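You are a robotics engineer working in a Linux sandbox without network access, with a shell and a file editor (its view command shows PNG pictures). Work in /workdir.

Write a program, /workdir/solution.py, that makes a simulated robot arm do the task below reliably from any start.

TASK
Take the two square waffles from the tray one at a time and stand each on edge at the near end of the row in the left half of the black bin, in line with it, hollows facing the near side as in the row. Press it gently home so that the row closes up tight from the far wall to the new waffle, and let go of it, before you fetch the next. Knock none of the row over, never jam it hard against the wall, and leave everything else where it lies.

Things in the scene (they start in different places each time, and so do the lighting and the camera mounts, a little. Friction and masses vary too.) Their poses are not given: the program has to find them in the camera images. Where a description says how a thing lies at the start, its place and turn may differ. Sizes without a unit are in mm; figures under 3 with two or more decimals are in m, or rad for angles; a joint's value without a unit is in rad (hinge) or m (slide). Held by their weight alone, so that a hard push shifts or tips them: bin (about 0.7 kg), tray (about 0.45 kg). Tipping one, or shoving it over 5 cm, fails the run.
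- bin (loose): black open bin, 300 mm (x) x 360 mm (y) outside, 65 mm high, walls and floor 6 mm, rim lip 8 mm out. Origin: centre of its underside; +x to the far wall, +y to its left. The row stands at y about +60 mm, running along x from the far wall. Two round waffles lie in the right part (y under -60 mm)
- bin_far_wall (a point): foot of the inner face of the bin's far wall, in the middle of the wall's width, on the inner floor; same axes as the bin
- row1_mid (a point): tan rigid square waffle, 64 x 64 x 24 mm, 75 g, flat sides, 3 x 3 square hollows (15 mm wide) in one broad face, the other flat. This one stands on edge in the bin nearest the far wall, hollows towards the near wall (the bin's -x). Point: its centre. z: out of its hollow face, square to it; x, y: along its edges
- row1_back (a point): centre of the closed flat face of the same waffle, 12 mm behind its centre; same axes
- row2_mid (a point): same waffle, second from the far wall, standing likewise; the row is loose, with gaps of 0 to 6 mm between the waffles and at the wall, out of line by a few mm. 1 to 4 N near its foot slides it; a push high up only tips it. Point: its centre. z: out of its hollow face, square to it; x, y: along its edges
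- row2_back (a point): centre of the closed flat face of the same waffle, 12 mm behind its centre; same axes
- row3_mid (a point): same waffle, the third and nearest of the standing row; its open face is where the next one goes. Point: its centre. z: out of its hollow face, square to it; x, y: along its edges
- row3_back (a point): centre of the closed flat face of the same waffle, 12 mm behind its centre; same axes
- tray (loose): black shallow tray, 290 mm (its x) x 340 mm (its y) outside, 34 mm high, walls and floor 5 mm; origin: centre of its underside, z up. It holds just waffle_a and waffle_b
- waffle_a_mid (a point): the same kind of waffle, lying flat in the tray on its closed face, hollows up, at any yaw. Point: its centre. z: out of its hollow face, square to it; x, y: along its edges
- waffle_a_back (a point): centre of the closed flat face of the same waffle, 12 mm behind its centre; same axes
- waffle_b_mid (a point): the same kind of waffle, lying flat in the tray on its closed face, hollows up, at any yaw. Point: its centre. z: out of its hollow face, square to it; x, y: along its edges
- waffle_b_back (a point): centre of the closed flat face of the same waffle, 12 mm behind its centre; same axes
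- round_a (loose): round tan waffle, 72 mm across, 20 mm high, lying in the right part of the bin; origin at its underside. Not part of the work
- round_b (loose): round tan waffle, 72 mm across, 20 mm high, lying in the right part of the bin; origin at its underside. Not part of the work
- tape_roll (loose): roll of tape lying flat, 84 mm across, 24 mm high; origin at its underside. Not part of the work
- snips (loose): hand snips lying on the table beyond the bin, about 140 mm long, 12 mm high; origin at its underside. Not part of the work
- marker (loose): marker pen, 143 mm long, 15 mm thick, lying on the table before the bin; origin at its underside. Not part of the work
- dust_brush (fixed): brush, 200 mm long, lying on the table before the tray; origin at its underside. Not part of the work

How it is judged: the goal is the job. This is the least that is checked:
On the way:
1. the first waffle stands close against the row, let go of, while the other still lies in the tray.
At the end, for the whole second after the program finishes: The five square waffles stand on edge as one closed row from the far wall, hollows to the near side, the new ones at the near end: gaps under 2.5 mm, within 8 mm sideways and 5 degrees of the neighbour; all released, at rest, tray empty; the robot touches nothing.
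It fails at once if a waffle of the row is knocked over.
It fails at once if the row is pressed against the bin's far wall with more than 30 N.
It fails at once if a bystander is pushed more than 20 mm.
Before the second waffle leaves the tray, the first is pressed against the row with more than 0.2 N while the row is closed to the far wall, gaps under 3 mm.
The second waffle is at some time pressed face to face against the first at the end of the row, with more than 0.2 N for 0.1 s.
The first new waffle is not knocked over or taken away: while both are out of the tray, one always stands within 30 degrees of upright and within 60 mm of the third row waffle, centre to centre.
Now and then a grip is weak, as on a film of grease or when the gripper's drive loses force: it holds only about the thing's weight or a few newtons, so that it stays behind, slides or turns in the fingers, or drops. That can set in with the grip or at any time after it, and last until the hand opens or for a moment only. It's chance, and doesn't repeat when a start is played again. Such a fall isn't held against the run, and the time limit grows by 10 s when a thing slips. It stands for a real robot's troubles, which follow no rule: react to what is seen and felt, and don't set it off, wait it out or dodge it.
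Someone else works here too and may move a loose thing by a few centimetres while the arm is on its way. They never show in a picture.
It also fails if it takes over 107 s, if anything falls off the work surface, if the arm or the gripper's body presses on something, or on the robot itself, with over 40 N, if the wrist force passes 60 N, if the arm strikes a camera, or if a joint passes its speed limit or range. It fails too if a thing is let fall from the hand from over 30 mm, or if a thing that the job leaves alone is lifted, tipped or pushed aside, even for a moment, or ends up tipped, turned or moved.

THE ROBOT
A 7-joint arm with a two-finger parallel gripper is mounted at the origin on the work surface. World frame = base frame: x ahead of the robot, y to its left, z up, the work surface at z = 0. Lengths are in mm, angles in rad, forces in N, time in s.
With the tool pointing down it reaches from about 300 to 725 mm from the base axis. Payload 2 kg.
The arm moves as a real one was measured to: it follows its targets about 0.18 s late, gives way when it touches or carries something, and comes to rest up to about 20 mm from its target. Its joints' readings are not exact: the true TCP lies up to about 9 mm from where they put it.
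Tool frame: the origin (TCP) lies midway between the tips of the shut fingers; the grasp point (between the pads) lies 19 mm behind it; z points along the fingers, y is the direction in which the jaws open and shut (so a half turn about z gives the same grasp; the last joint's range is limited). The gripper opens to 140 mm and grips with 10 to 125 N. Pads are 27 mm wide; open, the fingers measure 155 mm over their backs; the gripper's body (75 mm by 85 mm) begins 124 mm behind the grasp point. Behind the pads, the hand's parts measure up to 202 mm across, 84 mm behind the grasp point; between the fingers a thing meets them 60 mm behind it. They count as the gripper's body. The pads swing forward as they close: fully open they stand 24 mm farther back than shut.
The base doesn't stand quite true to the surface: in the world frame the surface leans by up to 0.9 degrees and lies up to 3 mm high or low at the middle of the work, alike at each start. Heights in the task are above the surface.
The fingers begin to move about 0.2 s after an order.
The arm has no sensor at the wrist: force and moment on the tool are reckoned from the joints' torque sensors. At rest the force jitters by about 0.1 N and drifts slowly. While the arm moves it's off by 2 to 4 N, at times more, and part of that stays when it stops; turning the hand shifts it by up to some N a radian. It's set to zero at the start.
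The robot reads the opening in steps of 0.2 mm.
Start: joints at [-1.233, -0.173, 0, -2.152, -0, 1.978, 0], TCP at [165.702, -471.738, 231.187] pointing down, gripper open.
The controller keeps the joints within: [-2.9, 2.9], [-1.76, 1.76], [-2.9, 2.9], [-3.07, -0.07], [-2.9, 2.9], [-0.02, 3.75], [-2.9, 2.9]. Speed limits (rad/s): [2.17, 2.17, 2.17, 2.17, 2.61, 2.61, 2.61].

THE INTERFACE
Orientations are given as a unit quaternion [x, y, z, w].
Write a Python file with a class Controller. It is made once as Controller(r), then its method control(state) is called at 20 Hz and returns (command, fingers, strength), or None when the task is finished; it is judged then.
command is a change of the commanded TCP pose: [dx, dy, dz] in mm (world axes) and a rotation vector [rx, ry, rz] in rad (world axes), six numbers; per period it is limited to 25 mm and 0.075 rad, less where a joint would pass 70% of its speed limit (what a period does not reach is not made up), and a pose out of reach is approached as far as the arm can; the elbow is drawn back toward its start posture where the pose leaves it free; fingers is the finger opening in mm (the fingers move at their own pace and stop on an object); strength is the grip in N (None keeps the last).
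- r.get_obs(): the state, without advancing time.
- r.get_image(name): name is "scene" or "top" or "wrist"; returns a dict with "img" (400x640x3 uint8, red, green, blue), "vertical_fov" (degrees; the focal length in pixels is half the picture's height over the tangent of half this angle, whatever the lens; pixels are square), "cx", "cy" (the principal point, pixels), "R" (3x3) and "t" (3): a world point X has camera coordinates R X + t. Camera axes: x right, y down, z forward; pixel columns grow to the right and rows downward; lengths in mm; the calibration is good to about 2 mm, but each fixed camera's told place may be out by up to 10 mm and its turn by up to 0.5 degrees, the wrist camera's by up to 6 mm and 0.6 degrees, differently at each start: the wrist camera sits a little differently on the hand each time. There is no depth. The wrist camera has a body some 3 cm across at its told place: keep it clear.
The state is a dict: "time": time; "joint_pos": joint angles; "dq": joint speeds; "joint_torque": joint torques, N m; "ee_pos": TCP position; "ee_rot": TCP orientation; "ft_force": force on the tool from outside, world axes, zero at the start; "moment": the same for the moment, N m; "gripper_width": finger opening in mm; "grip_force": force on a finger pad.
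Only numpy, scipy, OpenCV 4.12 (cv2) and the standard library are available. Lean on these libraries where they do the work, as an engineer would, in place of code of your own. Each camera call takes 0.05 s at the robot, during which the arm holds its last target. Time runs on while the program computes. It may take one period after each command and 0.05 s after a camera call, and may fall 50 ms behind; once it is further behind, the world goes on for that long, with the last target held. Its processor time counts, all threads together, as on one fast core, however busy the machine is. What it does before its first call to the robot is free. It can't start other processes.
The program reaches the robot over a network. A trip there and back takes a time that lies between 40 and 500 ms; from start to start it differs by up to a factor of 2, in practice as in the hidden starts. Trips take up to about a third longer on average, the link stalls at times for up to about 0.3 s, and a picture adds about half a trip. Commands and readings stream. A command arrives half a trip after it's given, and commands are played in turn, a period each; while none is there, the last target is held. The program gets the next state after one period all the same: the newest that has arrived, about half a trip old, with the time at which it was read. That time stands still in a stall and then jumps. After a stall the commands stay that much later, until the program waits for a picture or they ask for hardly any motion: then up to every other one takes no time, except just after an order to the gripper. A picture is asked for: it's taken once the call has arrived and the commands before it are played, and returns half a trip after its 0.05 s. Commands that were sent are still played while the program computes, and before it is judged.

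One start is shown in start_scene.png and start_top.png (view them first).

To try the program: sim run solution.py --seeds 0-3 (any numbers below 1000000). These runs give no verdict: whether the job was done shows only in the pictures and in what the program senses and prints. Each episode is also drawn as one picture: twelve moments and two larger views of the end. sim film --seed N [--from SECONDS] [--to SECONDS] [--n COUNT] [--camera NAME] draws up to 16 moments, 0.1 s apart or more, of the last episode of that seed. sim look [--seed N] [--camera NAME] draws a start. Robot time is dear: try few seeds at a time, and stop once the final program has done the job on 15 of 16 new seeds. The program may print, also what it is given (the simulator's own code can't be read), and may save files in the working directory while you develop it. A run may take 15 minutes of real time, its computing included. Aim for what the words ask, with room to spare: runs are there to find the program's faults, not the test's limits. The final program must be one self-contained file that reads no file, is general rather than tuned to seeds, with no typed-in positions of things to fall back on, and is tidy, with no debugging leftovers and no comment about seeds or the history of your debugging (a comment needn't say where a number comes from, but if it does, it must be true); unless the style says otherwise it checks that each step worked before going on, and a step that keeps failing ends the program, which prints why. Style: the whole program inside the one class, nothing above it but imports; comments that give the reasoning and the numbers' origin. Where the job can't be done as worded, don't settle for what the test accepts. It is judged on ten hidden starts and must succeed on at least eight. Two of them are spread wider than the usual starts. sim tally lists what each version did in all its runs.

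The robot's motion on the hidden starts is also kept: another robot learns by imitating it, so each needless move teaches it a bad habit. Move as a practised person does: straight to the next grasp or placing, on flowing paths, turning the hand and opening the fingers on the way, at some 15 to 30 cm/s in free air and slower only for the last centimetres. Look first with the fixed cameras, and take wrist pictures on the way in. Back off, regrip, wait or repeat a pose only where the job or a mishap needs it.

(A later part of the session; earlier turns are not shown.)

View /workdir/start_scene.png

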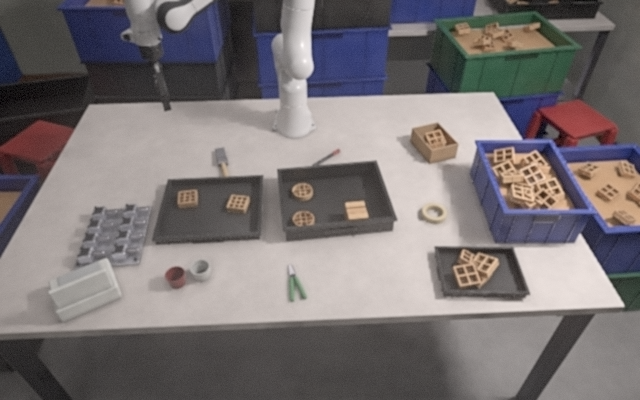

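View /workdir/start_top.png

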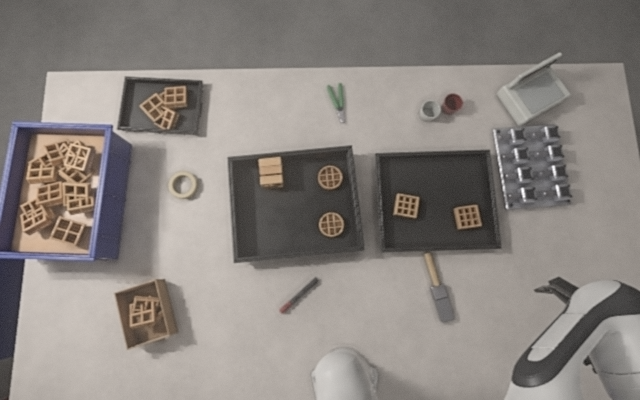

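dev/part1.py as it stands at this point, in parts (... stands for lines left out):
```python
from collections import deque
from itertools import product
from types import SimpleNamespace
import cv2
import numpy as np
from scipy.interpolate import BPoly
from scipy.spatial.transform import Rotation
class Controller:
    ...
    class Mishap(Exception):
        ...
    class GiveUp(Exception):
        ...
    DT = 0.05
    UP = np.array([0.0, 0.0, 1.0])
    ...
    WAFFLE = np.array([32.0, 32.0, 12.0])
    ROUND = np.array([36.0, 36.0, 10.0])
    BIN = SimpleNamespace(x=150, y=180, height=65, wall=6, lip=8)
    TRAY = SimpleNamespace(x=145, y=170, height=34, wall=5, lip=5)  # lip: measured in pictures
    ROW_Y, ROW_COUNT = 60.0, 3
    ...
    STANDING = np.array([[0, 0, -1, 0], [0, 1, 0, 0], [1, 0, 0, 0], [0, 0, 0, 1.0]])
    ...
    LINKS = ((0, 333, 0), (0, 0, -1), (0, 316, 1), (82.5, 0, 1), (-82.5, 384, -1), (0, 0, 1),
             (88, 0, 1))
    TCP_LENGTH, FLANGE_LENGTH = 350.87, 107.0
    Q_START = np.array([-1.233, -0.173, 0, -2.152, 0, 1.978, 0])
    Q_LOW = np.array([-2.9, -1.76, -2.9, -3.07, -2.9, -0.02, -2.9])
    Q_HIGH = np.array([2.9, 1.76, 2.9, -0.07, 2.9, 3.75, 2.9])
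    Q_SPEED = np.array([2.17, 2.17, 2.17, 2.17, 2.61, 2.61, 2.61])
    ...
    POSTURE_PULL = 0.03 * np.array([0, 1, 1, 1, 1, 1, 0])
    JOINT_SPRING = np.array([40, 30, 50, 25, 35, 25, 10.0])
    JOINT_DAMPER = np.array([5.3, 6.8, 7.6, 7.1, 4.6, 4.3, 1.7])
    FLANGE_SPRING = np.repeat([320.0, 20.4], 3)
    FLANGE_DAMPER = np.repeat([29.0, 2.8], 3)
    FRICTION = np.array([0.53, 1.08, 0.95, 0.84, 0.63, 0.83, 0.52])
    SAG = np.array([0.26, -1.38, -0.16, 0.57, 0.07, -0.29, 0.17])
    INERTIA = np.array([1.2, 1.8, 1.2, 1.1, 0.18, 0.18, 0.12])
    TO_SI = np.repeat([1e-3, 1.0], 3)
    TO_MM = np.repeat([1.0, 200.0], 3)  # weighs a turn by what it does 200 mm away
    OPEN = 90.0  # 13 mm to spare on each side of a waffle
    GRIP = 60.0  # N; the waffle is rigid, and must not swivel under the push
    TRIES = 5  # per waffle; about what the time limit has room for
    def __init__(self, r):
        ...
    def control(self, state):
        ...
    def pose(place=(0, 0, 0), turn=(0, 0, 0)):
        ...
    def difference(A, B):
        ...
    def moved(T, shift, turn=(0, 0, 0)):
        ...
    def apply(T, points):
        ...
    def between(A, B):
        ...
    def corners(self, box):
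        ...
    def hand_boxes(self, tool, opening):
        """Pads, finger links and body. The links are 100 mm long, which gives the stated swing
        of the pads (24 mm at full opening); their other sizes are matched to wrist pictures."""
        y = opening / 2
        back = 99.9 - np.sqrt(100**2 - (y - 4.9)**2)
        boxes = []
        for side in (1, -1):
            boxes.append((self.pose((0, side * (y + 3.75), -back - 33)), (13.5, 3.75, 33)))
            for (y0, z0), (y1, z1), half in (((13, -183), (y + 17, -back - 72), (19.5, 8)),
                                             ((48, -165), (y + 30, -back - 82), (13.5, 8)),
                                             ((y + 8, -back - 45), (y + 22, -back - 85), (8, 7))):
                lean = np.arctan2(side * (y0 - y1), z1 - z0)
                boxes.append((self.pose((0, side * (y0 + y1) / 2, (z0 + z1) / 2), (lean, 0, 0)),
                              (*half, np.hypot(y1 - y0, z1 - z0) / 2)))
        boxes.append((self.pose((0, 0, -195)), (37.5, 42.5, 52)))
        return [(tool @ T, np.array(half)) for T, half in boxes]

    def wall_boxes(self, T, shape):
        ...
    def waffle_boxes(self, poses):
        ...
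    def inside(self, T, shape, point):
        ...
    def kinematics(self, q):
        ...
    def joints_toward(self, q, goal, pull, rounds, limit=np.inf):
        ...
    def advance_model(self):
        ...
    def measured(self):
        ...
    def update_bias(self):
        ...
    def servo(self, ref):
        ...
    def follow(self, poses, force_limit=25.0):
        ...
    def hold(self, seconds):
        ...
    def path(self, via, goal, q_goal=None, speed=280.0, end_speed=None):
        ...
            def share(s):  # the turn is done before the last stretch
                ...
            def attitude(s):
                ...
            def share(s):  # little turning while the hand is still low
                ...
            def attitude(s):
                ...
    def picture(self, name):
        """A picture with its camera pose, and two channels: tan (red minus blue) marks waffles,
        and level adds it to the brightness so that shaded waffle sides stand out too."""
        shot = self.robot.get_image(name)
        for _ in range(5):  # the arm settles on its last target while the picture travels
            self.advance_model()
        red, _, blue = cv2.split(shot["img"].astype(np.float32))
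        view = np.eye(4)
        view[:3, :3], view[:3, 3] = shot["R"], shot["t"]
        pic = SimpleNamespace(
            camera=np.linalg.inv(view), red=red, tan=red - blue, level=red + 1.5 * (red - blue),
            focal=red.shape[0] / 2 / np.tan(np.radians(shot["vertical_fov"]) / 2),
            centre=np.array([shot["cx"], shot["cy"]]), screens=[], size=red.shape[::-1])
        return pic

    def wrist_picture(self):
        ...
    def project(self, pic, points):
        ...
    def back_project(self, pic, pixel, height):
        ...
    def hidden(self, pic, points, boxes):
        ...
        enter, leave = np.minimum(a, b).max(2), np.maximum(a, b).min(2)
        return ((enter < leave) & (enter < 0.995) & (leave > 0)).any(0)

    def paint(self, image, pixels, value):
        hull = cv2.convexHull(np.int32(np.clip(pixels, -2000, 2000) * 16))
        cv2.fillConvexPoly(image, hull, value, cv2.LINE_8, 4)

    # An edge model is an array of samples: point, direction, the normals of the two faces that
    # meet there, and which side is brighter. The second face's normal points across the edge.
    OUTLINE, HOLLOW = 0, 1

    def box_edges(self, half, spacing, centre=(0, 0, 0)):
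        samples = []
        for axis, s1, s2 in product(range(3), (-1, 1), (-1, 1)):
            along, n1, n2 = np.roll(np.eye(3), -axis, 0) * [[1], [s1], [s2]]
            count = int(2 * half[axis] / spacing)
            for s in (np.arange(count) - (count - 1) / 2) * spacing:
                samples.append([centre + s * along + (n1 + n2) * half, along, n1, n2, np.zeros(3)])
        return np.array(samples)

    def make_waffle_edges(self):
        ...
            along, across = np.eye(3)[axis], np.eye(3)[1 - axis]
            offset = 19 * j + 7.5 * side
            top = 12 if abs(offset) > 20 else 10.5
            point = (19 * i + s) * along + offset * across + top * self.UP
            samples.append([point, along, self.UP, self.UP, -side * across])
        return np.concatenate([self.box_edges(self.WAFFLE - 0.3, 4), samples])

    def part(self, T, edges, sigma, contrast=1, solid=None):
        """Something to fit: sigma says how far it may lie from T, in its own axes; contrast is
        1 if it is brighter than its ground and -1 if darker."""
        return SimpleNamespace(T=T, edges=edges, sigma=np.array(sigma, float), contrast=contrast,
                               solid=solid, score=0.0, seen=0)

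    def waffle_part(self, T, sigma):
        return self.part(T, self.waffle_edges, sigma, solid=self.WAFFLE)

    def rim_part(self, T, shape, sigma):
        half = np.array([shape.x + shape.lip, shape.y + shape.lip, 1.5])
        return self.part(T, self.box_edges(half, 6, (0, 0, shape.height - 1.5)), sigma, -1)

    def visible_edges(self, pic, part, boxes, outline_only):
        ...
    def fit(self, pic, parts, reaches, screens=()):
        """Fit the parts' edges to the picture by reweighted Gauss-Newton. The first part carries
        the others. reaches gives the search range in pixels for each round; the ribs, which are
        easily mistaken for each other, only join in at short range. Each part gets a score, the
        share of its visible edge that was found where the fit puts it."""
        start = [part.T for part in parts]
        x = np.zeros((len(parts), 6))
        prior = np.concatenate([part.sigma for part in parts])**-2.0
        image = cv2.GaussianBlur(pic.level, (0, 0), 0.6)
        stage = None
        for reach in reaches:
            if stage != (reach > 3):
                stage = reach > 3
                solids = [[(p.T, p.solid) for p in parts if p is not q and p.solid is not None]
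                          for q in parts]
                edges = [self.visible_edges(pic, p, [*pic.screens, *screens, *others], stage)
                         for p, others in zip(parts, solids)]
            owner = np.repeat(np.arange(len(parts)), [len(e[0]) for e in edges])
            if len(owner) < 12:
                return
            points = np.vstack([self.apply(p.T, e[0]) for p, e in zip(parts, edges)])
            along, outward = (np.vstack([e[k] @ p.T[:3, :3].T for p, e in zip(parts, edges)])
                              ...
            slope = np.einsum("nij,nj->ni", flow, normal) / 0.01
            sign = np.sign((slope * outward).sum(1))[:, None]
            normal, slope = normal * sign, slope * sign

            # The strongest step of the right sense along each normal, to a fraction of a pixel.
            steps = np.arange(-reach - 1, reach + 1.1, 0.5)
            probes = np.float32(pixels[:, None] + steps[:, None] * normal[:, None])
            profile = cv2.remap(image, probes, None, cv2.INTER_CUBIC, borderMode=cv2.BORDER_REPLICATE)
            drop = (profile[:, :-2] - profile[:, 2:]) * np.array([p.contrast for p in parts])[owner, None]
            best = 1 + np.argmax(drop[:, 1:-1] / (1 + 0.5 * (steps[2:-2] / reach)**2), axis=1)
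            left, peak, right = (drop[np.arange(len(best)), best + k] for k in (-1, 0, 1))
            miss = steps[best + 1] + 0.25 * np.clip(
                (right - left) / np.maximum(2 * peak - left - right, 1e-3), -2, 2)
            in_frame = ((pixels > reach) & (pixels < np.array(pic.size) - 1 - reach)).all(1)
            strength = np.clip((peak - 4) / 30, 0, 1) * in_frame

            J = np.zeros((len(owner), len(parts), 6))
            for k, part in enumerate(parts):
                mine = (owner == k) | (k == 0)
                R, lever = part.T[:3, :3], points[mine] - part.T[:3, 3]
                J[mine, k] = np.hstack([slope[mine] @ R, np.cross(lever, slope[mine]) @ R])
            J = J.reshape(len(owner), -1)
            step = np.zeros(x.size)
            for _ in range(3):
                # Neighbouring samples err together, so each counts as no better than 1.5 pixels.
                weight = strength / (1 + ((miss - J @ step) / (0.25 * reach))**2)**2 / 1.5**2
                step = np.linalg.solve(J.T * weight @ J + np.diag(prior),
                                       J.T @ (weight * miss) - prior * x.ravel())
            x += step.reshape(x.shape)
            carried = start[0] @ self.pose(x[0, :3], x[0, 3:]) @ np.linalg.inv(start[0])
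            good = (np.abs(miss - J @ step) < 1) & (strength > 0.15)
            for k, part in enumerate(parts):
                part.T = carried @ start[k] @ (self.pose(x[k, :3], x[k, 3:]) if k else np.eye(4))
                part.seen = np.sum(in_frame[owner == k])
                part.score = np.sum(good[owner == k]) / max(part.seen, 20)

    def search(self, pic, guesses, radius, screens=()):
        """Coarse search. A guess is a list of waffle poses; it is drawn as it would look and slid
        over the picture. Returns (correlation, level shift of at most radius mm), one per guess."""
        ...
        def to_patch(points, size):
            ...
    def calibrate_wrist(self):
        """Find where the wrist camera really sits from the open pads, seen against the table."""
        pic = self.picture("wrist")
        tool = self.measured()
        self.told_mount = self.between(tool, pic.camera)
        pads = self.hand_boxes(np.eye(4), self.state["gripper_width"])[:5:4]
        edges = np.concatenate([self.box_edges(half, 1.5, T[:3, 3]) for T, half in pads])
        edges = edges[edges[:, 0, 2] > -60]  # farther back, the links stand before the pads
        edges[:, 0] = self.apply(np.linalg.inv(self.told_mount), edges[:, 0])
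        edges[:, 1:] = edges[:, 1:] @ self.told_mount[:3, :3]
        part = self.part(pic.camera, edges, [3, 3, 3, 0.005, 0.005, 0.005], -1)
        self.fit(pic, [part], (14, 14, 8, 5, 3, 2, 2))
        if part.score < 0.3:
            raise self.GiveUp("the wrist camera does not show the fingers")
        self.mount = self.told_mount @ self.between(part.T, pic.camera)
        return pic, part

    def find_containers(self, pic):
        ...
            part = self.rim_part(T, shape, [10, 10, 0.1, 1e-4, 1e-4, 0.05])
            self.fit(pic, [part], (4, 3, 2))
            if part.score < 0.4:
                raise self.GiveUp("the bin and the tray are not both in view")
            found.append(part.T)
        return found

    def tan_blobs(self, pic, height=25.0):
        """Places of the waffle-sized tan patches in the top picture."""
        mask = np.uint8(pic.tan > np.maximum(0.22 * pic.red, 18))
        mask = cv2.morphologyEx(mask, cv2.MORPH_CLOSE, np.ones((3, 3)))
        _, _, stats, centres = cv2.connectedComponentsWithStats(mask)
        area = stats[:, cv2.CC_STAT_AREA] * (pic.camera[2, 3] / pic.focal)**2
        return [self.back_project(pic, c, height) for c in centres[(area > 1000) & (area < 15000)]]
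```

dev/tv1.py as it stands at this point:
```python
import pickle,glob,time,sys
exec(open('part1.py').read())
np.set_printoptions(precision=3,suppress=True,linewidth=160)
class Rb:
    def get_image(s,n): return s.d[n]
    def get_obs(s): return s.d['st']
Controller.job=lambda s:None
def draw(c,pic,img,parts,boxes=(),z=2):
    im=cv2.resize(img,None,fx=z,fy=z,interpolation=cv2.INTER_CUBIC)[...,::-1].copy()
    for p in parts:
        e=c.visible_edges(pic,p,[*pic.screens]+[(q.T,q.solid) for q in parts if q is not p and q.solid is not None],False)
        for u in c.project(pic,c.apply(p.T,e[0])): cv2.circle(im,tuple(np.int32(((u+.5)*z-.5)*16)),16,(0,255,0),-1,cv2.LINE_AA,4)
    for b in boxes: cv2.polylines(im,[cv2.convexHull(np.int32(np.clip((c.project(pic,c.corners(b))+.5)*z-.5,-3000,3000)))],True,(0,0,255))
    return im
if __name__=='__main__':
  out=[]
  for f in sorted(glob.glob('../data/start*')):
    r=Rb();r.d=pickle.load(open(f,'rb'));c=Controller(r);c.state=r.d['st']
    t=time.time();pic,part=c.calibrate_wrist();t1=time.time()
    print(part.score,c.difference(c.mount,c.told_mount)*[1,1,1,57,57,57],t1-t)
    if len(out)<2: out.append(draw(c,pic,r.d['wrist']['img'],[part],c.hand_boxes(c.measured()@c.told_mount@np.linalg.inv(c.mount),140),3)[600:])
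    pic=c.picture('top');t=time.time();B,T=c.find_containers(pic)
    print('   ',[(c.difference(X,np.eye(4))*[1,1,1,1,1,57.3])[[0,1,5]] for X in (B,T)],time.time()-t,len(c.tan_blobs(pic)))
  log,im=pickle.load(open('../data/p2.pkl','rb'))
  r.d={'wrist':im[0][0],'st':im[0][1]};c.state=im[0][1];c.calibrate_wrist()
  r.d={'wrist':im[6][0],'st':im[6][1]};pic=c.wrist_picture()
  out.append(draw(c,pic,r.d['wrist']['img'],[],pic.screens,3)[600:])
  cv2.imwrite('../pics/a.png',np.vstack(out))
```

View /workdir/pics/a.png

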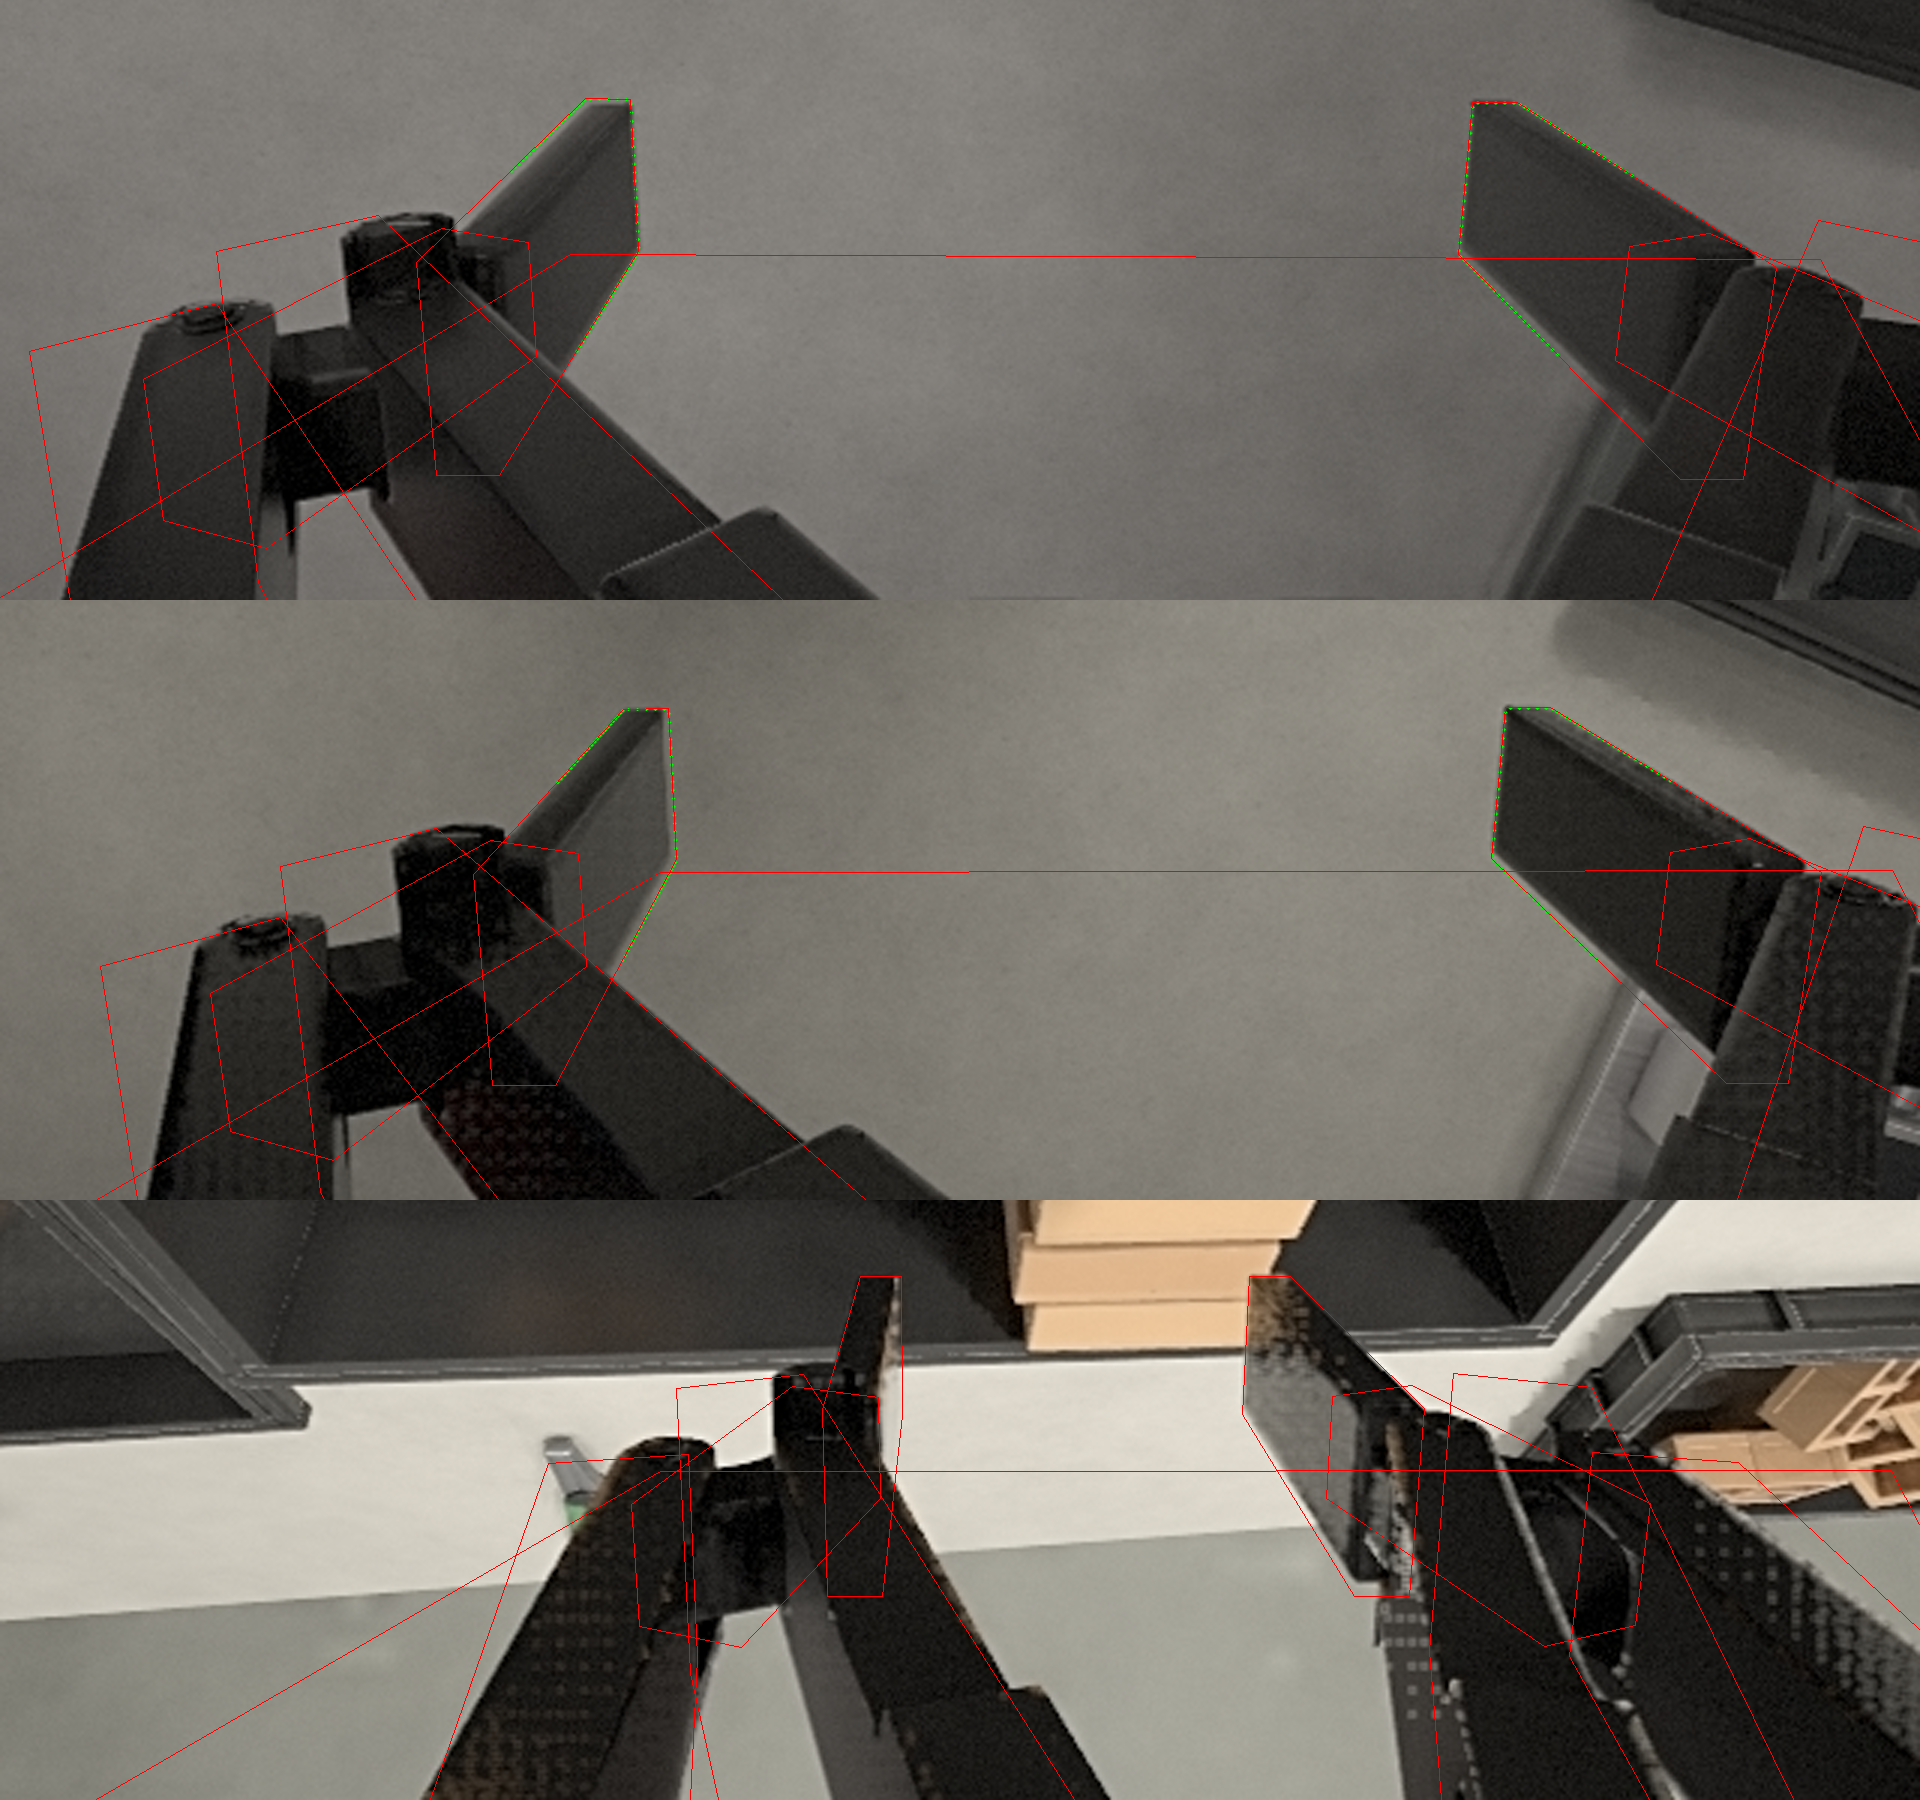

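```bash
cd /workdir/dev; python - <<'E'
s=open('part1.py').read()
def rep(a,b):
    global s
    assert a in s,a
    s=s.replace(a,b)
rep('(y + 17, -back - 72), (19.5, 8)','(y + 13, -back - 72), (19.5, 8)')
rep('(y + 30, -back - 82)','(y + 28, -back - 82)')
rep('''        boxes.append((self.pose((0, 0, -195)), (37.5, 42.5, 52)))
''','')
rep('Pads, finger links and body.','Pads and finger links.')
rep('''    OUTLINE, HOLLOW = 0, 1

''','')
rep('''    # An edge model is an array of samples: point, direction, the normals of the two faces that
    # meet there, and which side is brighter. The second face's normal points across the edge.
    def box_edges(self, half, spacing, centre=(0, 0, 0)):
''','''    def box_edges(self, half, spacing, centre=(0, 0, 0)):
        """An edge model is an array of samples, five vectors each: the point, the edge's
        direction, the normals of its two faces and, on a hollow's rim, the way into the hollow."""
''')
rep('''contrast=1, solid=None):
        """Something to fit: sigma says how far it may lie from T, in its own axes; contrast is
        1 if it is brighter than its ground and -1 if darker."""''','''contrast=1, solid=None, axes=np.eye(3)):
        """Something to fit: sigma says how far it may lie from T, along and about the given
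        axes; contrast is 1 if it is brighter than its ground and -1 if darker."""''')
rep('solid=solid, score','solid=solid, axes=axes, score')
rep('''T, sigma):
        return self.part(T, self.waffle_edges, sigma, solid=self.WAFFLE)''','''T, sigma, axes=np.eye(3)):
        return self.part(T, self.waffle_edges, sigma, solid=self.WAFFLE, axes=axes)''')
rep('R, lever = part.T[:3, :3], points','R, lever = part.axes, points')
rep('''            carried = start[0] @ self.pose(x[0, :3], x[0, 3:]) @ np.linalg.inv(start[0])
''','''            own = [self.moved(T, p.axes @ d[:3], p.axes @ d[3:]) for T, p, d in zip(start, parts, x)]
''')
rep('''carried @ start[k] @ (self.pose(x[k, :3], x[k, 3:]) if k else np.eye(4))''','own[0] @ self.between(start[0], own[k]) if k else own[0]')
rep('''        image = cv2.GaussianBlur(pic.level, (0, 0), 0.6)
        stage = None
        for reach in reaches:
            if stage != (reach > 3):
                stage = reach > 3
''','''        far = np.linalg.norm(start[0][:3, 3] - pic.camera[:3, 3]) > 700  # too far to make out ribs
        outline_only = None
        for reach in reaches:
            if outline_only != (far or reach > 3):
                outline_only = far or reach > 3
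''')
rep('*others], stage)','*others], outline_only)')
rep('cv2.remap(image, probes','cv2.remap(pic.level, probes')
rep('level=red + 1.5 * (red - blue),','\n            level=cv2.GaussianBlur(red + 1.5 * (red - blue), (0, 0), 0.6),')
rep('tan=red - blue, \n','tan=red - blue,\n')
rep('        pic = SimpleNamespace(\n            camera','        return SimpleNamespace(\n            camera')
rep('size=red.shape[::-1])\n        return pic\n','size=red.shape[::-1])\n')
rep('        return pic, part\n','')
rep('if part.score < 0.3:','if part.score < 0.2:')
s=s[:s.index('    def tan_blobs')]
open('part1.py','w').write(s)
E
cat > part2.py <<'E'
    def tan_mask(self, pic):
        return np.uint8(pic.tan > np.maximum(0.22 * pic.red, 18))

    def blobs(self, pic, mask):
        """Places of the patches in a top-picture mask that are big enough to be part of a waffle."""
        mask = cv2.morphologyEx(mask, cv2.MORPH_CLOSE, np.ones((3, 3)))
        mask = cv2.morphologyEx(mask, cv2.MORPH_OPEN, np.ones((4, 4)))
        _, _, stats, centres = cv2.connectedComponentsWithStats(mask)
        area = stats[1:, cv2.CC_STAT_AREA] * (pic.camera[2, 3] / pic.focal)**2
        return [self.back_project(pic, centre, 25) for centre in centres[1:][area > 700]]

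    # ------------------------------------------------------------------ what is where
    # The row and the round waffles are kept in the bin's frame, and the waffle that waits its
    # turn in the tray's, so that they go along when their container is measured again.

    def survey(self):
        """The whole scene from the top camera."""
        pic = self.picture("top")
        self.bin, self.tray = self.find_containers(pic)
        row = [self.bin @ self.slot(i, self.ROW_Y, 3 * (i + 1)) for i in range(self.ROW_COUNT)]
        (score, shift), = self.search(pic, [row], 30)
        if score < 0.5:
            raise self.GiveUp("there is no row of waffles in the bin")
        parts = [self.rim_part(self.bin, self.BIN, [2, 2, 0.1, 1e-4, 1e-4, 0.01])]
        parts += [self.waffle_part(self.moved(T, shift), [3, 4, 0.1, 1e-4, 1e-4, 0.02]) for T in row]
        self.fit(pic, parts, (2, 2, 2))
        self.row = [self.between(parts[0].T, part.T) for part in parts[1:]]

        found = []
        middle = self.tray @ self.pose((0, 0, self.TRAY.wall + self.WAFFLE[2]))
        for _ in range(2):
            part = self.find_waffle(pic, middle, np.radians(np.arange(0, 90, 10)), 125, found)
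            if part.score < 0.4 or not self.inside(self.tray, self.TRAY, part.T[:3, 3]):
                raise self.GiveUp("there are not two waffles in the tray")
            found.append(part.T)
        self.waiting = [self.between(self.tray, T) for T in found]

        self.scenery = self.tan_mask(pic)
        spots = [self.apply(np.linalg.inv(self.bin), spot) for spot in self.blobs(pic, self.scenery)]
        self.rounds = [self.pose((x, y, self.BIN.wall + self.ROUND[2])) for x, y, _ in spots
                       if abs(x) < self.BIN.x and -self.BIN.y < y < -20]
        for T, shape in ((self.bin, self.BIN), (self.tray, self.TRAY)):
            self.paint(self.scenery, self.project(pic, self.corners((T, (shape.x, shape.y, 30)))), 0)

    def slot(self, index, y, short=0.0):
        """The pose of the closed row's waffle number index, in the bin's frame."""
        x = self.BIN.x - self.BIN.wall - (2 * index + 1) * self.WAFFLE[2] - short
        return self.moved(self.STANDING, (x, y, self.BIN.wall + self.WAFFLE[0]))

    def next_slot(self, short=0.0):
        """In line with the row's last waffle, and up to 2 mm toward the line of the others."""
        ys = [T[1, 3] for T in self.row]
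        return self.slot(len(ys), ys[-1] + np.clip(np.mean(ys) - ys[-1], -2, 2), short)

    def slack(self, row):
        """By how much a row (in the bin's frame) is longer than it would be closed."""
        return self.slot(len(row) - 1, 0)[0, 3] - row[-1][0, 3]

    def other_waffles(self):
        return [self.bin @ T for T in self.row] + [self.tray @ T for T in self.waiting]

    def find_waffle(self, pic, guess, yaws, radius, others):
        """A waffle that rests as guess does, but may be turned about the vertical and shifted."""
        screens = self.waffle_boxes(others)
        for _ in range(2):  # the second pass has the perspective right
            poses = [self.moved(guess, 0, yaw * self.UP) for yaw in yaws]
            results = self.search(pic, [[T] for T in poses], radius, screens)
            best = np.argmax([score for score, _ in results])
            guess, yaws, radius = self.moved(poses[best], results[best][1]), (-0.07, 0, 0.07), 10
        near = pic.camera[2, 3] < 700
        part = self.waffle_part(guess, [10, 10, 6, 0.015, 0.015, 0.2] if near else
                                [10, 10, 0.1, 1e-4, 1e-4, 0.2])
        self.fit(pic, [part], (7, 5, 3, 2, 2) if near else (2, 2, 2), screens)
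        return part

    def track_rim(self, pic, T, shape, shifts):
        """A container's pose in a wrist picture, tried from each shift; T if it is not seen."""
        parts = [self.rim_part(self.moved(T, shift), shape, [15, 15, 3, 0.005, 0.005, 0.05])
                 for shift in shifts]
        for part in parts:
            self.fit(pic, [part], (22, 12, 6, 4))
        best = max(parts, key=lambda part: part.score)
        return best.T if best.score > 0.35 else T

    def measure_row(self, pic, radius, screens=()):
        """Bin and row together from a wrist picture. Returns the fitted waffles."""
        if radius:
            (_, shift), = self.search(pic, [[self.bin @ T for T in self.row]], radius, screens)
            self.bin = self.moved(self.bin, shift)
        parts = [self.rim_part(self.bin, self.BIN, [8, 8, 5, 0.012, 0.012, 0.05])]
        parts += [self.waffle_part(self.bin @ T, [3, 3, 0.2, 0.003, 0.005, 0.04]) for T in self.row]
        self.fit(pic, parts, (12, 8, 5, 3, 2, 2) if radius else (6, 4, 3, 2, 2), screens)
        self.bin = parts[0].T
        self.row = [self.between(self.bin, part.T) for part in parts[1:]]
        return parts[1:]

    def measure_held(self, pic):
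        """The waffle's pose in the hand. Returns how far it has slid or swivelled, in mm."""
        def fitted(held):
            part = self.waffle_part(pic.tool @ held, [6, 1.5, 6, 0.02, 0.15, 0.02], pic.tool[:3, :3])
            self.fit(pic, [part], (9, 6, 4, 3, 2, 2))
            return part

        best = fitted(self.held)
        if best.score < 0.6:  # a weak grip lets it swivel about the pads and slide along them
            swivels = [self.moved(self.held, 0, (0, angle, 0)) for angle in np.radians(np.arange(-90, 90, 12))]
            results = self.search(pic, [[pic.tool @ T] for T in swivels], 25)
            for k in np.argsort([-score for score, _ in results])[:4]:
                # Slide the match along its line of sight until it lies midway between the pads.
                shift = pic.tool[:3, :3].T @ results[k][1]
                sight = swivels[k][:3, 3] - self.mount[:3, 3]
                shift -= sight * (shift @ sight) / (sight @ sight)
                best = max(best, fitted(self.moved(swivels[k], shift * [1, 0, 1])), key=lambda p: p.score)
        if best.score < 0.4:
            raise self.Mishap("the waffle cannot be made out in the hand")
        before, self.held = self.held, self.between(pic.tool, best.T)
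        change = self.difference(self.held, before)
        return np.linalg.norm(change * np.repeat([1, self.WAFFLE[0]], 3))

    # ------------------------------------------------------------------ planning

    def grip_pose(self, lean):
        """The tool in the waffle's frame, the hand leaning from the hollows' axis toward +x. The
        pads' low corners stay 3.5 mm short of the closed face, so they touch neither the tray nor
        the row, and the patch they cover lies about the waffle's middle."""
        c, s = np.cos(lean), np.sin(lean)
        depth = -self.WAFFLE[2] + 3.5 + 13.5 * s
        T = np.array([[c, 0, -s, -9 * s], [0, -1, 0, 0], [-s, 0, -c, depth], [0, 0, 0, 1]])
        return T @ self.pose((0, 0, 3.6))  # at 64 mm the pads stand 3.6 mm behind the TCP

    def standoff(self, tool):
        """Where the approach to a grasp begins: the waffle shows between the fingers from there."""
        return self.moved(tool, 25 * self.UP - 55 * tool[:3, 2])

    def room(self, tool, floor):
        """The hand's least distance from walls and other waffles; 0 if it dips to the floor."""
        boxes = self.hand_boxes(tool, self.OPEN) + self.hand_boxes(tool, 64)[::4]
        boxes += [(tool @ self.pose((0, 0, -195)), np.array([37.5, 42.5, 52])),  # body
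                  (tool @ self.pose((0, 0, -300)), np.array([45, 45, 55])),  # wrist
                  (tool @ self.mount, np.array([20, 20, 20]))]  # camera
        grid = np.array(list(product((-1, 0, 1), (-1, 1), np.linspace(-1, 1, 6))))
        points = np.vstack([self.apply(T, grid * half) for T, half in boxes])
        if points[:, 2].min() < floor + 1:
            return 0.0
        things = (self.wall_boxes(self.bin, self.BIN) + self.wall_boxes(self.tray, self.TRAY)
                  + self.waffle_boxes(self.other_waffles()))
        gaps = [np.maximum(np.abs((points - T[:3, 3]) @ T[:3, :3]) - half, 0) for T, half in things]
        for T in self.rounds:
            offset = points - (self.bin @ T)[:3, 3]
            radial = np.c_[np.hypot(offset[:, 0], offset[:, 1]), offset[:, 2]]
            gaps.append(np.maximum(radial - self.ROUND[1:], 0))
        return min(np.linalg.norm(gap, axis=1).min() for gap in gaps)

    def posture(self, tool):
        """Joints for a pose, and a cost that grows toward joint limits and singular postures.

        The search starts with the forearm rolled toward the hand's lean. A hand that points
        straight away from the base then comes out on the side of the stretched-out wrist
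        that the bin, lying to the left, calls for.
        """
        bearing = np.arctan2(tool[1, 3], tool[0, 3])
        local = self.pose(turn=(0, 0, -bearing))[:3, :3] @ tool[:3, :3]
        out, left, _ = local[:, 2]
        roll = np.arctan2(left - 0.1 * (out > 0.4), 0.55 - out)
        q = np.array([bearing, 0.2, 0, -2.2, roll, 2.3, 0])
        spin = self.kinematics(q)[0][:3, :3].T @ tool[:3, 0]
        q[6] = np.clip(np.arctan2(spin[1], spin[0]), -2.7, 2.7)
        q = self.joints_toward(q, tool, 5 * self.POSTURE_PULL, 10, 0.5)
        q = self.joints_toward(q, tool, 0, 2, 0.5)
        T, J, _ = self.kinematics(q)
        margin = np.minimum(q - self.Q_LOW, self.Q_HIGH - q).min()
        if np.linalg.norm(self.difference(tool, T) * self.TO_MM) > 2 or margin < 0.08:
            return q, np.inf
        return q, 0.1 / margin + (0.1 / np.linalg.svd(J)[1][-1])**2

    def travel(self, q_from, q_to):
        return np.max(np.abs(q_to - q_from) / self.Q_SPEED)

    def plan_grasp(self, waffle):
        """The best way to take a waffle, however it rests, or None.

        A direct grasp can go straight to the row. Failing one, any grasp will do that lets
        the waffle be parked for a second one.
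        """
        floor = self.corners((waffle, self.WAFFLE))[:, 2].min()
        slot = self.bin @ self.next_slot()
        placings = {}
        for direct, flips, leans in ((True, (0,), (48, 43, 54, 88)), (False, (0, 1), (45, 20, 0, 88))):
            options = []
            for flip, quarter, lean in product(flips, range(4), leans):
                grip = self.grip_pose(np.radians(lean))
                frame = waffle @ self.pose(turn=(flip * np.pi, 0, 0)) @ self.pose(turn=(0, 0, quarter * np.pi / 2))
                tool = frame @ grip
                if tool[2, 2] > -0.55 or (room := self.room(tool, floor)) < 2.5:
                    continue
                q, cost = self.posture(tool)
                cost += 12 / room + self.travel(self.q_model, q)
                if direct:
                    if lean not in placings:
                        placings[lean] = self.posture(slot @ grip)
                    q_place, strain = placings[lean]
                    cost += strain + self.travel(q, q_place) + 0.03 * abs(lean - 48)
                elif flip and lean < 40:
                    cost += 3  # too steep to tip the waffle onto its edge
                if np.isfinite(cost):
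                    options.append(SimpleNamespace(cost=cost, direct=direct, room=room,
                                                   tool=self.between(waffle, tool)))
            if options:
                return min(options, key=lambda option: option.cost)
        return None

    def upright_held(self):
        """Of the held waffle's four like frames, the one whose x points most toward the hand."""
        frames = [self.held @ self.pose(turn=(0, 0, k * np.pi / 2)) for k in range(4)]
        return min(frames, key=lambda T: T[2, 0])

    def can_place(self):
        """Whether the waffle, as it now sits in the hand, can be pressed against the row."""
        tool = self.bin @ self.next_slot(self.slack(self.row)) @ np.linalg.inv(self.held)
        lean = np.degrees(np.arctan2(-self.held[2, 0], -self.held[2, 2]))
        return (36 < lean < 105 and self.room(tool, self.bin[2, 3] + self.BIN.wall) > 1
                and self.posture(tool)[1] < 10)

    # ------------------------------------------------------------------ steps

    def transfer(self, goal, first_via=None):
        """Free motion to goal. Any way of some length leads over the bin's rim and the row."""
        here = self.ref[:3, 3]
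        q_goal = self.posture(goal)[0]
        turn = np.linalg.norm(self.difference(goal, self.ref)[3:])
        if np.linalg.norm(goal[:2, 3] - here[:2]) < 70 and turn < 0.4:
            via = [] if first_via is None else [first_via]
            yield from self.follow(self.path(via, goal))
            return
        via = np.array([here if first_via is None else first_via, goal[:3, 3]])
        via[:, 2] = np.maximum(via[:, 2], 185)
        goal_path = self.path(via, goal, q_goal)
        yield from self.follow(goal_path)

    def back_out(self):
        """The point toward which the open hand leaves a waffle without brushing it."""
        return self.ref[:3, 3] - 90 * self.ref[:3, 2] + 30 * self.UP

    def pick(self, waffle, plan):
        """Take the waffle. It is measured from the standoff, as it may have been moved meanwhile."""
        self.fingers = self.OPEN
        low = self.ref[2, 3] < 90
        for _ in range(3):
            yield from self.transfer(self.standoff(waffle @ plan.tool), self.back_out() if low else None)
            yield from self.hold(0.1)
            pic = self.wrist_picture()
            part = self.find_waffle(pic, waffle, np.radians([0, -13, 13, -26, 26, -39, 39]), 60,
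                                    self.other_waffles())
            shift = part.T[:3, 3] - waffle[:3, 3]
            if part.score < 0.3:
                raise self.Mishap("the waffle is not where it was seen")
            if self.inside(self.tray, self.TRAY, waffle[:3, 3]):
                self.tray = self.track_rim(pic, self.tray, self.TRAY, (0, shift))
            turn = np.linalg.norm(self.difference(part.T, waffle)[3:])
            waffle = self.last_seen = part.T
            floor = self.corners((waffle, self.WAFFLE))[:, 2].min()
            tool = waffle @ plan.tool
            if self.room(tool, floor) < min(plan.room, 6) / 2 or not np.isfinite(self.posture(tool)[1]):
                plan = self.plan_grasp(waffle)
                if plan is None:
                    raise self.GiveUp("the waffle lies where the fingers cannot get at it")
            elif part.score > 0.55 and np.linalg.norm(shift) < 45 and turn < 0.4:
                break
            low = False
        else:
            raise self.Mishap("the waffle could not be measured well enough to take it")
        via = tool[:3, 3] + 0.6 * (self.standoff(tool) - tool)[:3, 3]
        yield from self.follow(self.path([via], tool, speed=160, end_speed=60), 18)
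        yield from self.close_on(waffle)

    def close_on(self, waffle):
        """Shut the fingers, and check the grip by their opening."""
        self.fingers = 0.0
        yield from self.hold(0.45)
        for _ in range(20):
            if self.state["grip_force"] > 0.3 or self.state["gripper_width"] < 55:
                break
            yield from self.hold(self.DT)
        yield from self.hold(0.1)
        if abs(self.state["gripper_width"] - 2 * self.WAFFLE[0]) > 4:
            yield from self.let_go()
            raise self.Mishap("the fingers did not close on the waffle's sides")
        self.holding = True
        self.held = self.between(self.measured(), waffle)
        self.held[1, 3] = 0  # the pads centre it
        self.held = self.upright_held()

    def let_go(self):
        self.holding = False
        self.fingers = self.OPEN
        yield from self.hold(0.3)
        for _ in range(20):
            if self.state["gripper_width"] > 2 * self.WAFFLE[0] + 10:
                return
            yield from self.hold(self.DT)
        raise self.GiveUp("the fingers do not open")

    def carry_to_row(self):
        """Bring the waffle over its place, high enough that the camera sees the row beneath it."""
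        above = self.bin @ self.moved(self.next_slot(self.slack(self.row) + 20), 100 * self.UP)
        yield from self.transfer(above @ np.linalg.inv(self.held))
        yield from self.hold(0.1)
        pic = self.wrist_picture()
        self.measure_held(pic)
        self.held = self.upright_held()
        end = self.measure_row(pic, 60, self.waffle_boxes([pic.tool @ self.held]))[-1]
        if end.score < 0.35:
            raise self.GiveUp("the row's last waffle is not standing where it should")

    def tool_at(self, short):
        """The tool's pose with the held waffle that far short of its place. The waffle rides
        1.5 mm over the floor, and its foot leads by a degree so that the push acts low down."""
        waffle = self.moved(self.next_slot(short), 1.5 * self.UP, (0, -0.017, 0))
        return self.bin @ waffle @ np.linalg.inv(self.held)

    def press(self):
        ahead = self.bin[:3, 0]
        gap = self.slack(self.row) + 8
        start = self.tool_at(gap)
        via = start[:3, 3] - 12 * ahead + 20 * self.UP
        yield from self.follow(self.path([via], start, speed=200, end_speed=60), 18)
        free_bias = self.bias.copy()
        self.mark = self.tool_at(0)
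        yield from self.follow(self.path([], self.tool_at(-4), speed=15), 18)
        yield from self.hold(2)
        self.bias = free_bias
        self.ref = self.measured()
        yield from self.hold(0.3)
        pic = self.wrist_picture()
        print('slip',self.measure_held(pic))
        self.row = [self.slot(i, T[1, 3]) for i, T in enumerate(self.row)]
        self.measure_row(pic, 0, self.waffle_boxes([pic.tool @ self.held]))
        self.row.append(self.between(self.bin, pic.tool @ self.held))
        print('slack',self.slack(self.row))
        yield from self.let_go()
        pic = self.wrist_picture()
        self.measure_row(pic,0)
        print('slack',self.slack(self.row))

    def job(self):
        try:
            self.calibrate_wrist()
            self.survey()
            while self.waiting:
                waffle = self.tray @ self.waiting.pop()
                plan = self.plan_grasp(waffle)
                yield from self.pick(waffle, plan)
                yield from self.carry_to_row()
                yield from self.press()
            yield from self.transfer(self.moved(self.ref, self.back_out()-self.ref[:3,3]))
            yield from self.hold(.2)
            self.measure_row(self.wrist_picture(),0)
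            print('slack',self.slack(self.row))
        except self.Mishap as e:
            print(e)
E
cat > devwrap.py <<'E'

import pickle, time as _time, os, traceback
Base = Controller
class _R:
    def __init__(s, r, c): s.r, s.c = r, c
    def get_obs(s):
        o = s.r.get_obs(); s.c.L['obs'].append(o); return o
    def get_image(s, n):
        d = s.r.get_image(n); s.c.L['shots'].append((n, s.c.state['time'], d)); return d
class Controller(Base):
    def __init__(s, r):
        s.L = dict(ticks=[], shots=[], fits=[], obs=[], ev=[]); s.mark = None
        Base.__init__(s, _R(r, s))
    def picture(s, n):
        p = Base.picture(s, n); p.idx = len(s.L['shots']) - 1; return p
    def fit(s, pic, parts, reaches, screens=()):
        Base.fit(s, pic, parts, reaches, screens)
        s.L['fits'].append((pic.idx, pic.camera.copy(), [*pic.screens, *screens], [dict(vars(p)) for p in parts]))
    def control(s, st):
        t = _time.process_time()
        try: out = Base.control(s, st)
        except Exception: print(traceback.format_exc()); out = None
        s.L['ticks'].append(dict(st=st, ref=s.ref.copy(), model=s.history[-1], bias=s.bias.copy(), qt=s.q_target.copy(), cmd=None if out is None else out[0], fingers=s.fingers, cpu=_time.process_time() - t, mark=s.mark, bin=getattr(s, 'bin', None)))
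        if out is None:
            s.L['shots'].append(('top', st['time'], s.robot.r.get_image('top')))
            name = '%d_%d' % (_time.time() % 100000, os.getpid())
            pickle.dump(s.L, open('/workdir/data/run_%s.pkl' % name, 'wb')); print('log', name)
        return out
E
cat > tv2.py <<'E'
import pickle,glob,time,sys
exec(open('part1.py').read()+open('part2.py').read())
np.set_printoptions(precision=2,suppress=True,linewidth=160)
class Rb:
    def get_image(s,n): return s.d[n]
    def get_obs(s): return s.d['st']
for f in sorted(glob.glob('../data/start*')):
    r=Rb();r.d=pickle.load(open(f,'rb'));c=Controller(r);c.state=r.d['st']
    c.calibrate_wrist();t=time.time();c.survey();print('survey',time.time()-t,[T[:2,3] for T in c.row],[T[:2,3] for T in c.rounds])
    while c.waiting:
        W=c.tray@c.waiting.pop();t=time.time();p=c.plan_grasp(W);t=time.time()-t;T=W@p.tool
        print('  ',W[:3,3],'az %.0f tilt %.0f'%(np.degrees(np.arctan2(-T[1,2],-T[0,2])),np.degrees(np.arccos(-T[2,2]))),p.direct,'room %.0f cost %.1f t %.2f'%(p.room,p.cost,t),*c.posture(T),*c.posture(c.bin@c.next_slot()@c.grip_pose(np.arccos(-T[2,2]))))
E
python tv2.py
```

```text
survey 0.4302952289581299 [array([127.92,  61.36]), array([98.33, 64.69]), array([71.02, 62.59])] [array([  81.39, -111.  ]), array([ -61.14, -107.45])]
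   [ 560.5  -144.49   17.  ] az -85 tilt 43 True room 36 cost 3.2 t 0.19 [-0.67  0.75  0.14 -1.56  0.5   1.78  0.7 ] 0.5922946328719381 [ 0.44  0.35  0.13 -2.24 -2.1   2.72  2.44] 0.7039590515187997
   [ 550.7  -263.19   17.  ] az 81 tilt 48 True room 42 cost 3.2 t 0.19 [ 0.02  0.55 -0.12 -1.97 -0.98  2.15 -0.78] 0.3725590904991784 [ 0.43  0.35  0.1  -2.21 -1.91  2.82  2.23] 0.8449972797555972
survey 0.3999593257904053 [array([129.92,  64.85]), array([101.85,  60.88]), array([74.86, 62.86])] [array([  72.09, -110.43]), array([ -78.42, -110.24])]
   [ 462.72 -305.6    17.  ] az -167 tilt 48 True room 17 cost 3.8 t 0.19 [-0.85  0.25 -0.02 -2.45  1.6   2.41  0.6 ] 0.4441763279612734 [ 0.46  0.18  0.07 -2.47 -1.86  2.71  2.38] 0.764804682247161
   [ 561.95 -130.42   17.  ] az -112 tilt 48 True room 41 cost 2.8 t 0.18 [-0.71  0.54  0.11 -1.98  0.89  2.07  0.72] 0.3718860449067203 [ 0.46  0.18  0.07 -2.47 -1.86  2.71  2.38] 0.7648047822179536
survey 0.3944549560546875 [array([131.56,  61.97]), array([104.94,  62.39]), array([77.02, 62.7 ])] [array([  51.53, -118.04]), array([ -55.68, -108.62])]
   [ 493.98 -355.69   17.  ] az 94 tilt 48 True room 14 cost 3.9 t 0.18 [-0.32  0.37 -0.03 -2.27 -1.49  2.41 -0.7 ] 0.3773092133919151 [ 0.28  0.16  0.1  -2.48 -2.07  2.78  2.44] 0.8959153904867186
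   [ 489.8  -188.88   17.  ] az 4 tilt 43 True room 22 cost 4.3 t 0.18 [-0.18  0.93 -0.07 -1.19 -0.16  1.39 -0.29] 1.1982420128574223 [ 0.34  0.17  0.1  -2.51 -2.19  2.67  2.61] 0.8226248498160065
survey 0.37508177757263184 [array([131.42,  65.82]), array([104.53,  65.19]), array([76.45, 65.78])] [array([  52.35, -110.07]), array([ -75.12, -115.91])]
   [ 505.66 -262.04   17.  ] az -114 tilt 43 True room 21 cost 3.2 t 0.17 [-0.92  0.58  0.11 -1.85  0.69  1.99  0.74] 0.41013045887612365 [ 0.39  0.35  0.1  -2.24 -2.04  2.7   2.42] 0.6803537168708044
   [ 582.76 -134.45   17.  ] az -133 tilt 48 True room 43 cost 3.1 t 0.18 [-0.61  0.41  0.07 -2.2   1.27  2.3   0.72] 0.35208655814008327 [ 0.38  0.35  0.07 -2.21 -1.86  2.8   2.22] 0.8033750496601624
survey 0.40140676498413086 [array([132.65,  63.95]), array([103.  ,  65.52]), array([77.17, 65.71])] [array([  57.  , -110.66]), array([ -42.96, -110.15])]
   [ 502.31 -159.83   17.  ] az -78 tilt 43 True room 33 cost 3.2 t 0.18 [-0.69  0.69  0.11 -1.63  0.43  1.73  0.57] 0.5341210521974099 [ 0.36  0.23  0.1  -2.43 -2.11  2.66  2.54] 0.7372742360624378
   [ 566.82 -292.16   17.  ] az 91 tilt 48 True room 56 cost 3.2 t 0.18 [-0.07  0.5  -0.11 -2.05 -1.19  2.3  -0.8 ] 0.36400953681279036 [ 0.32  0.22  0.09 -2.4  -1.97  2.77  2.37] 0.8241458316914513
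survey 0.37479615211486816 [array([126.15,  61.56]), array([97.74, 63.62]), array([73.3 , 61.48])] [array([  75.39, -113.51]), array([ -82.7 , -113.15])]
   [ 539.58 -298.55   17.  ] az 65 tilt 48 True room 49 cost 3.1 t 0.18 [-0.01  0.68 -0.16 -1.74 -0.77  1.98 -0.8 ] 0.4584368592393496 [ 0.6   0.27  0.04 -2.33 -1.74  2.7   2.28] 0.6795496685246513
   [ 561.19 -116.64   17.  ] az -76 tilt 43 True room 39 cost 3.1 t 0.19 [-0.6   0.79  0.14 -1.47  0.44  1.7   0.66] 0.6710527526995343 [ 0.62  0.28  0.05 -2.36 -1.88  2.6   2.45] 0.6213542839415296
```

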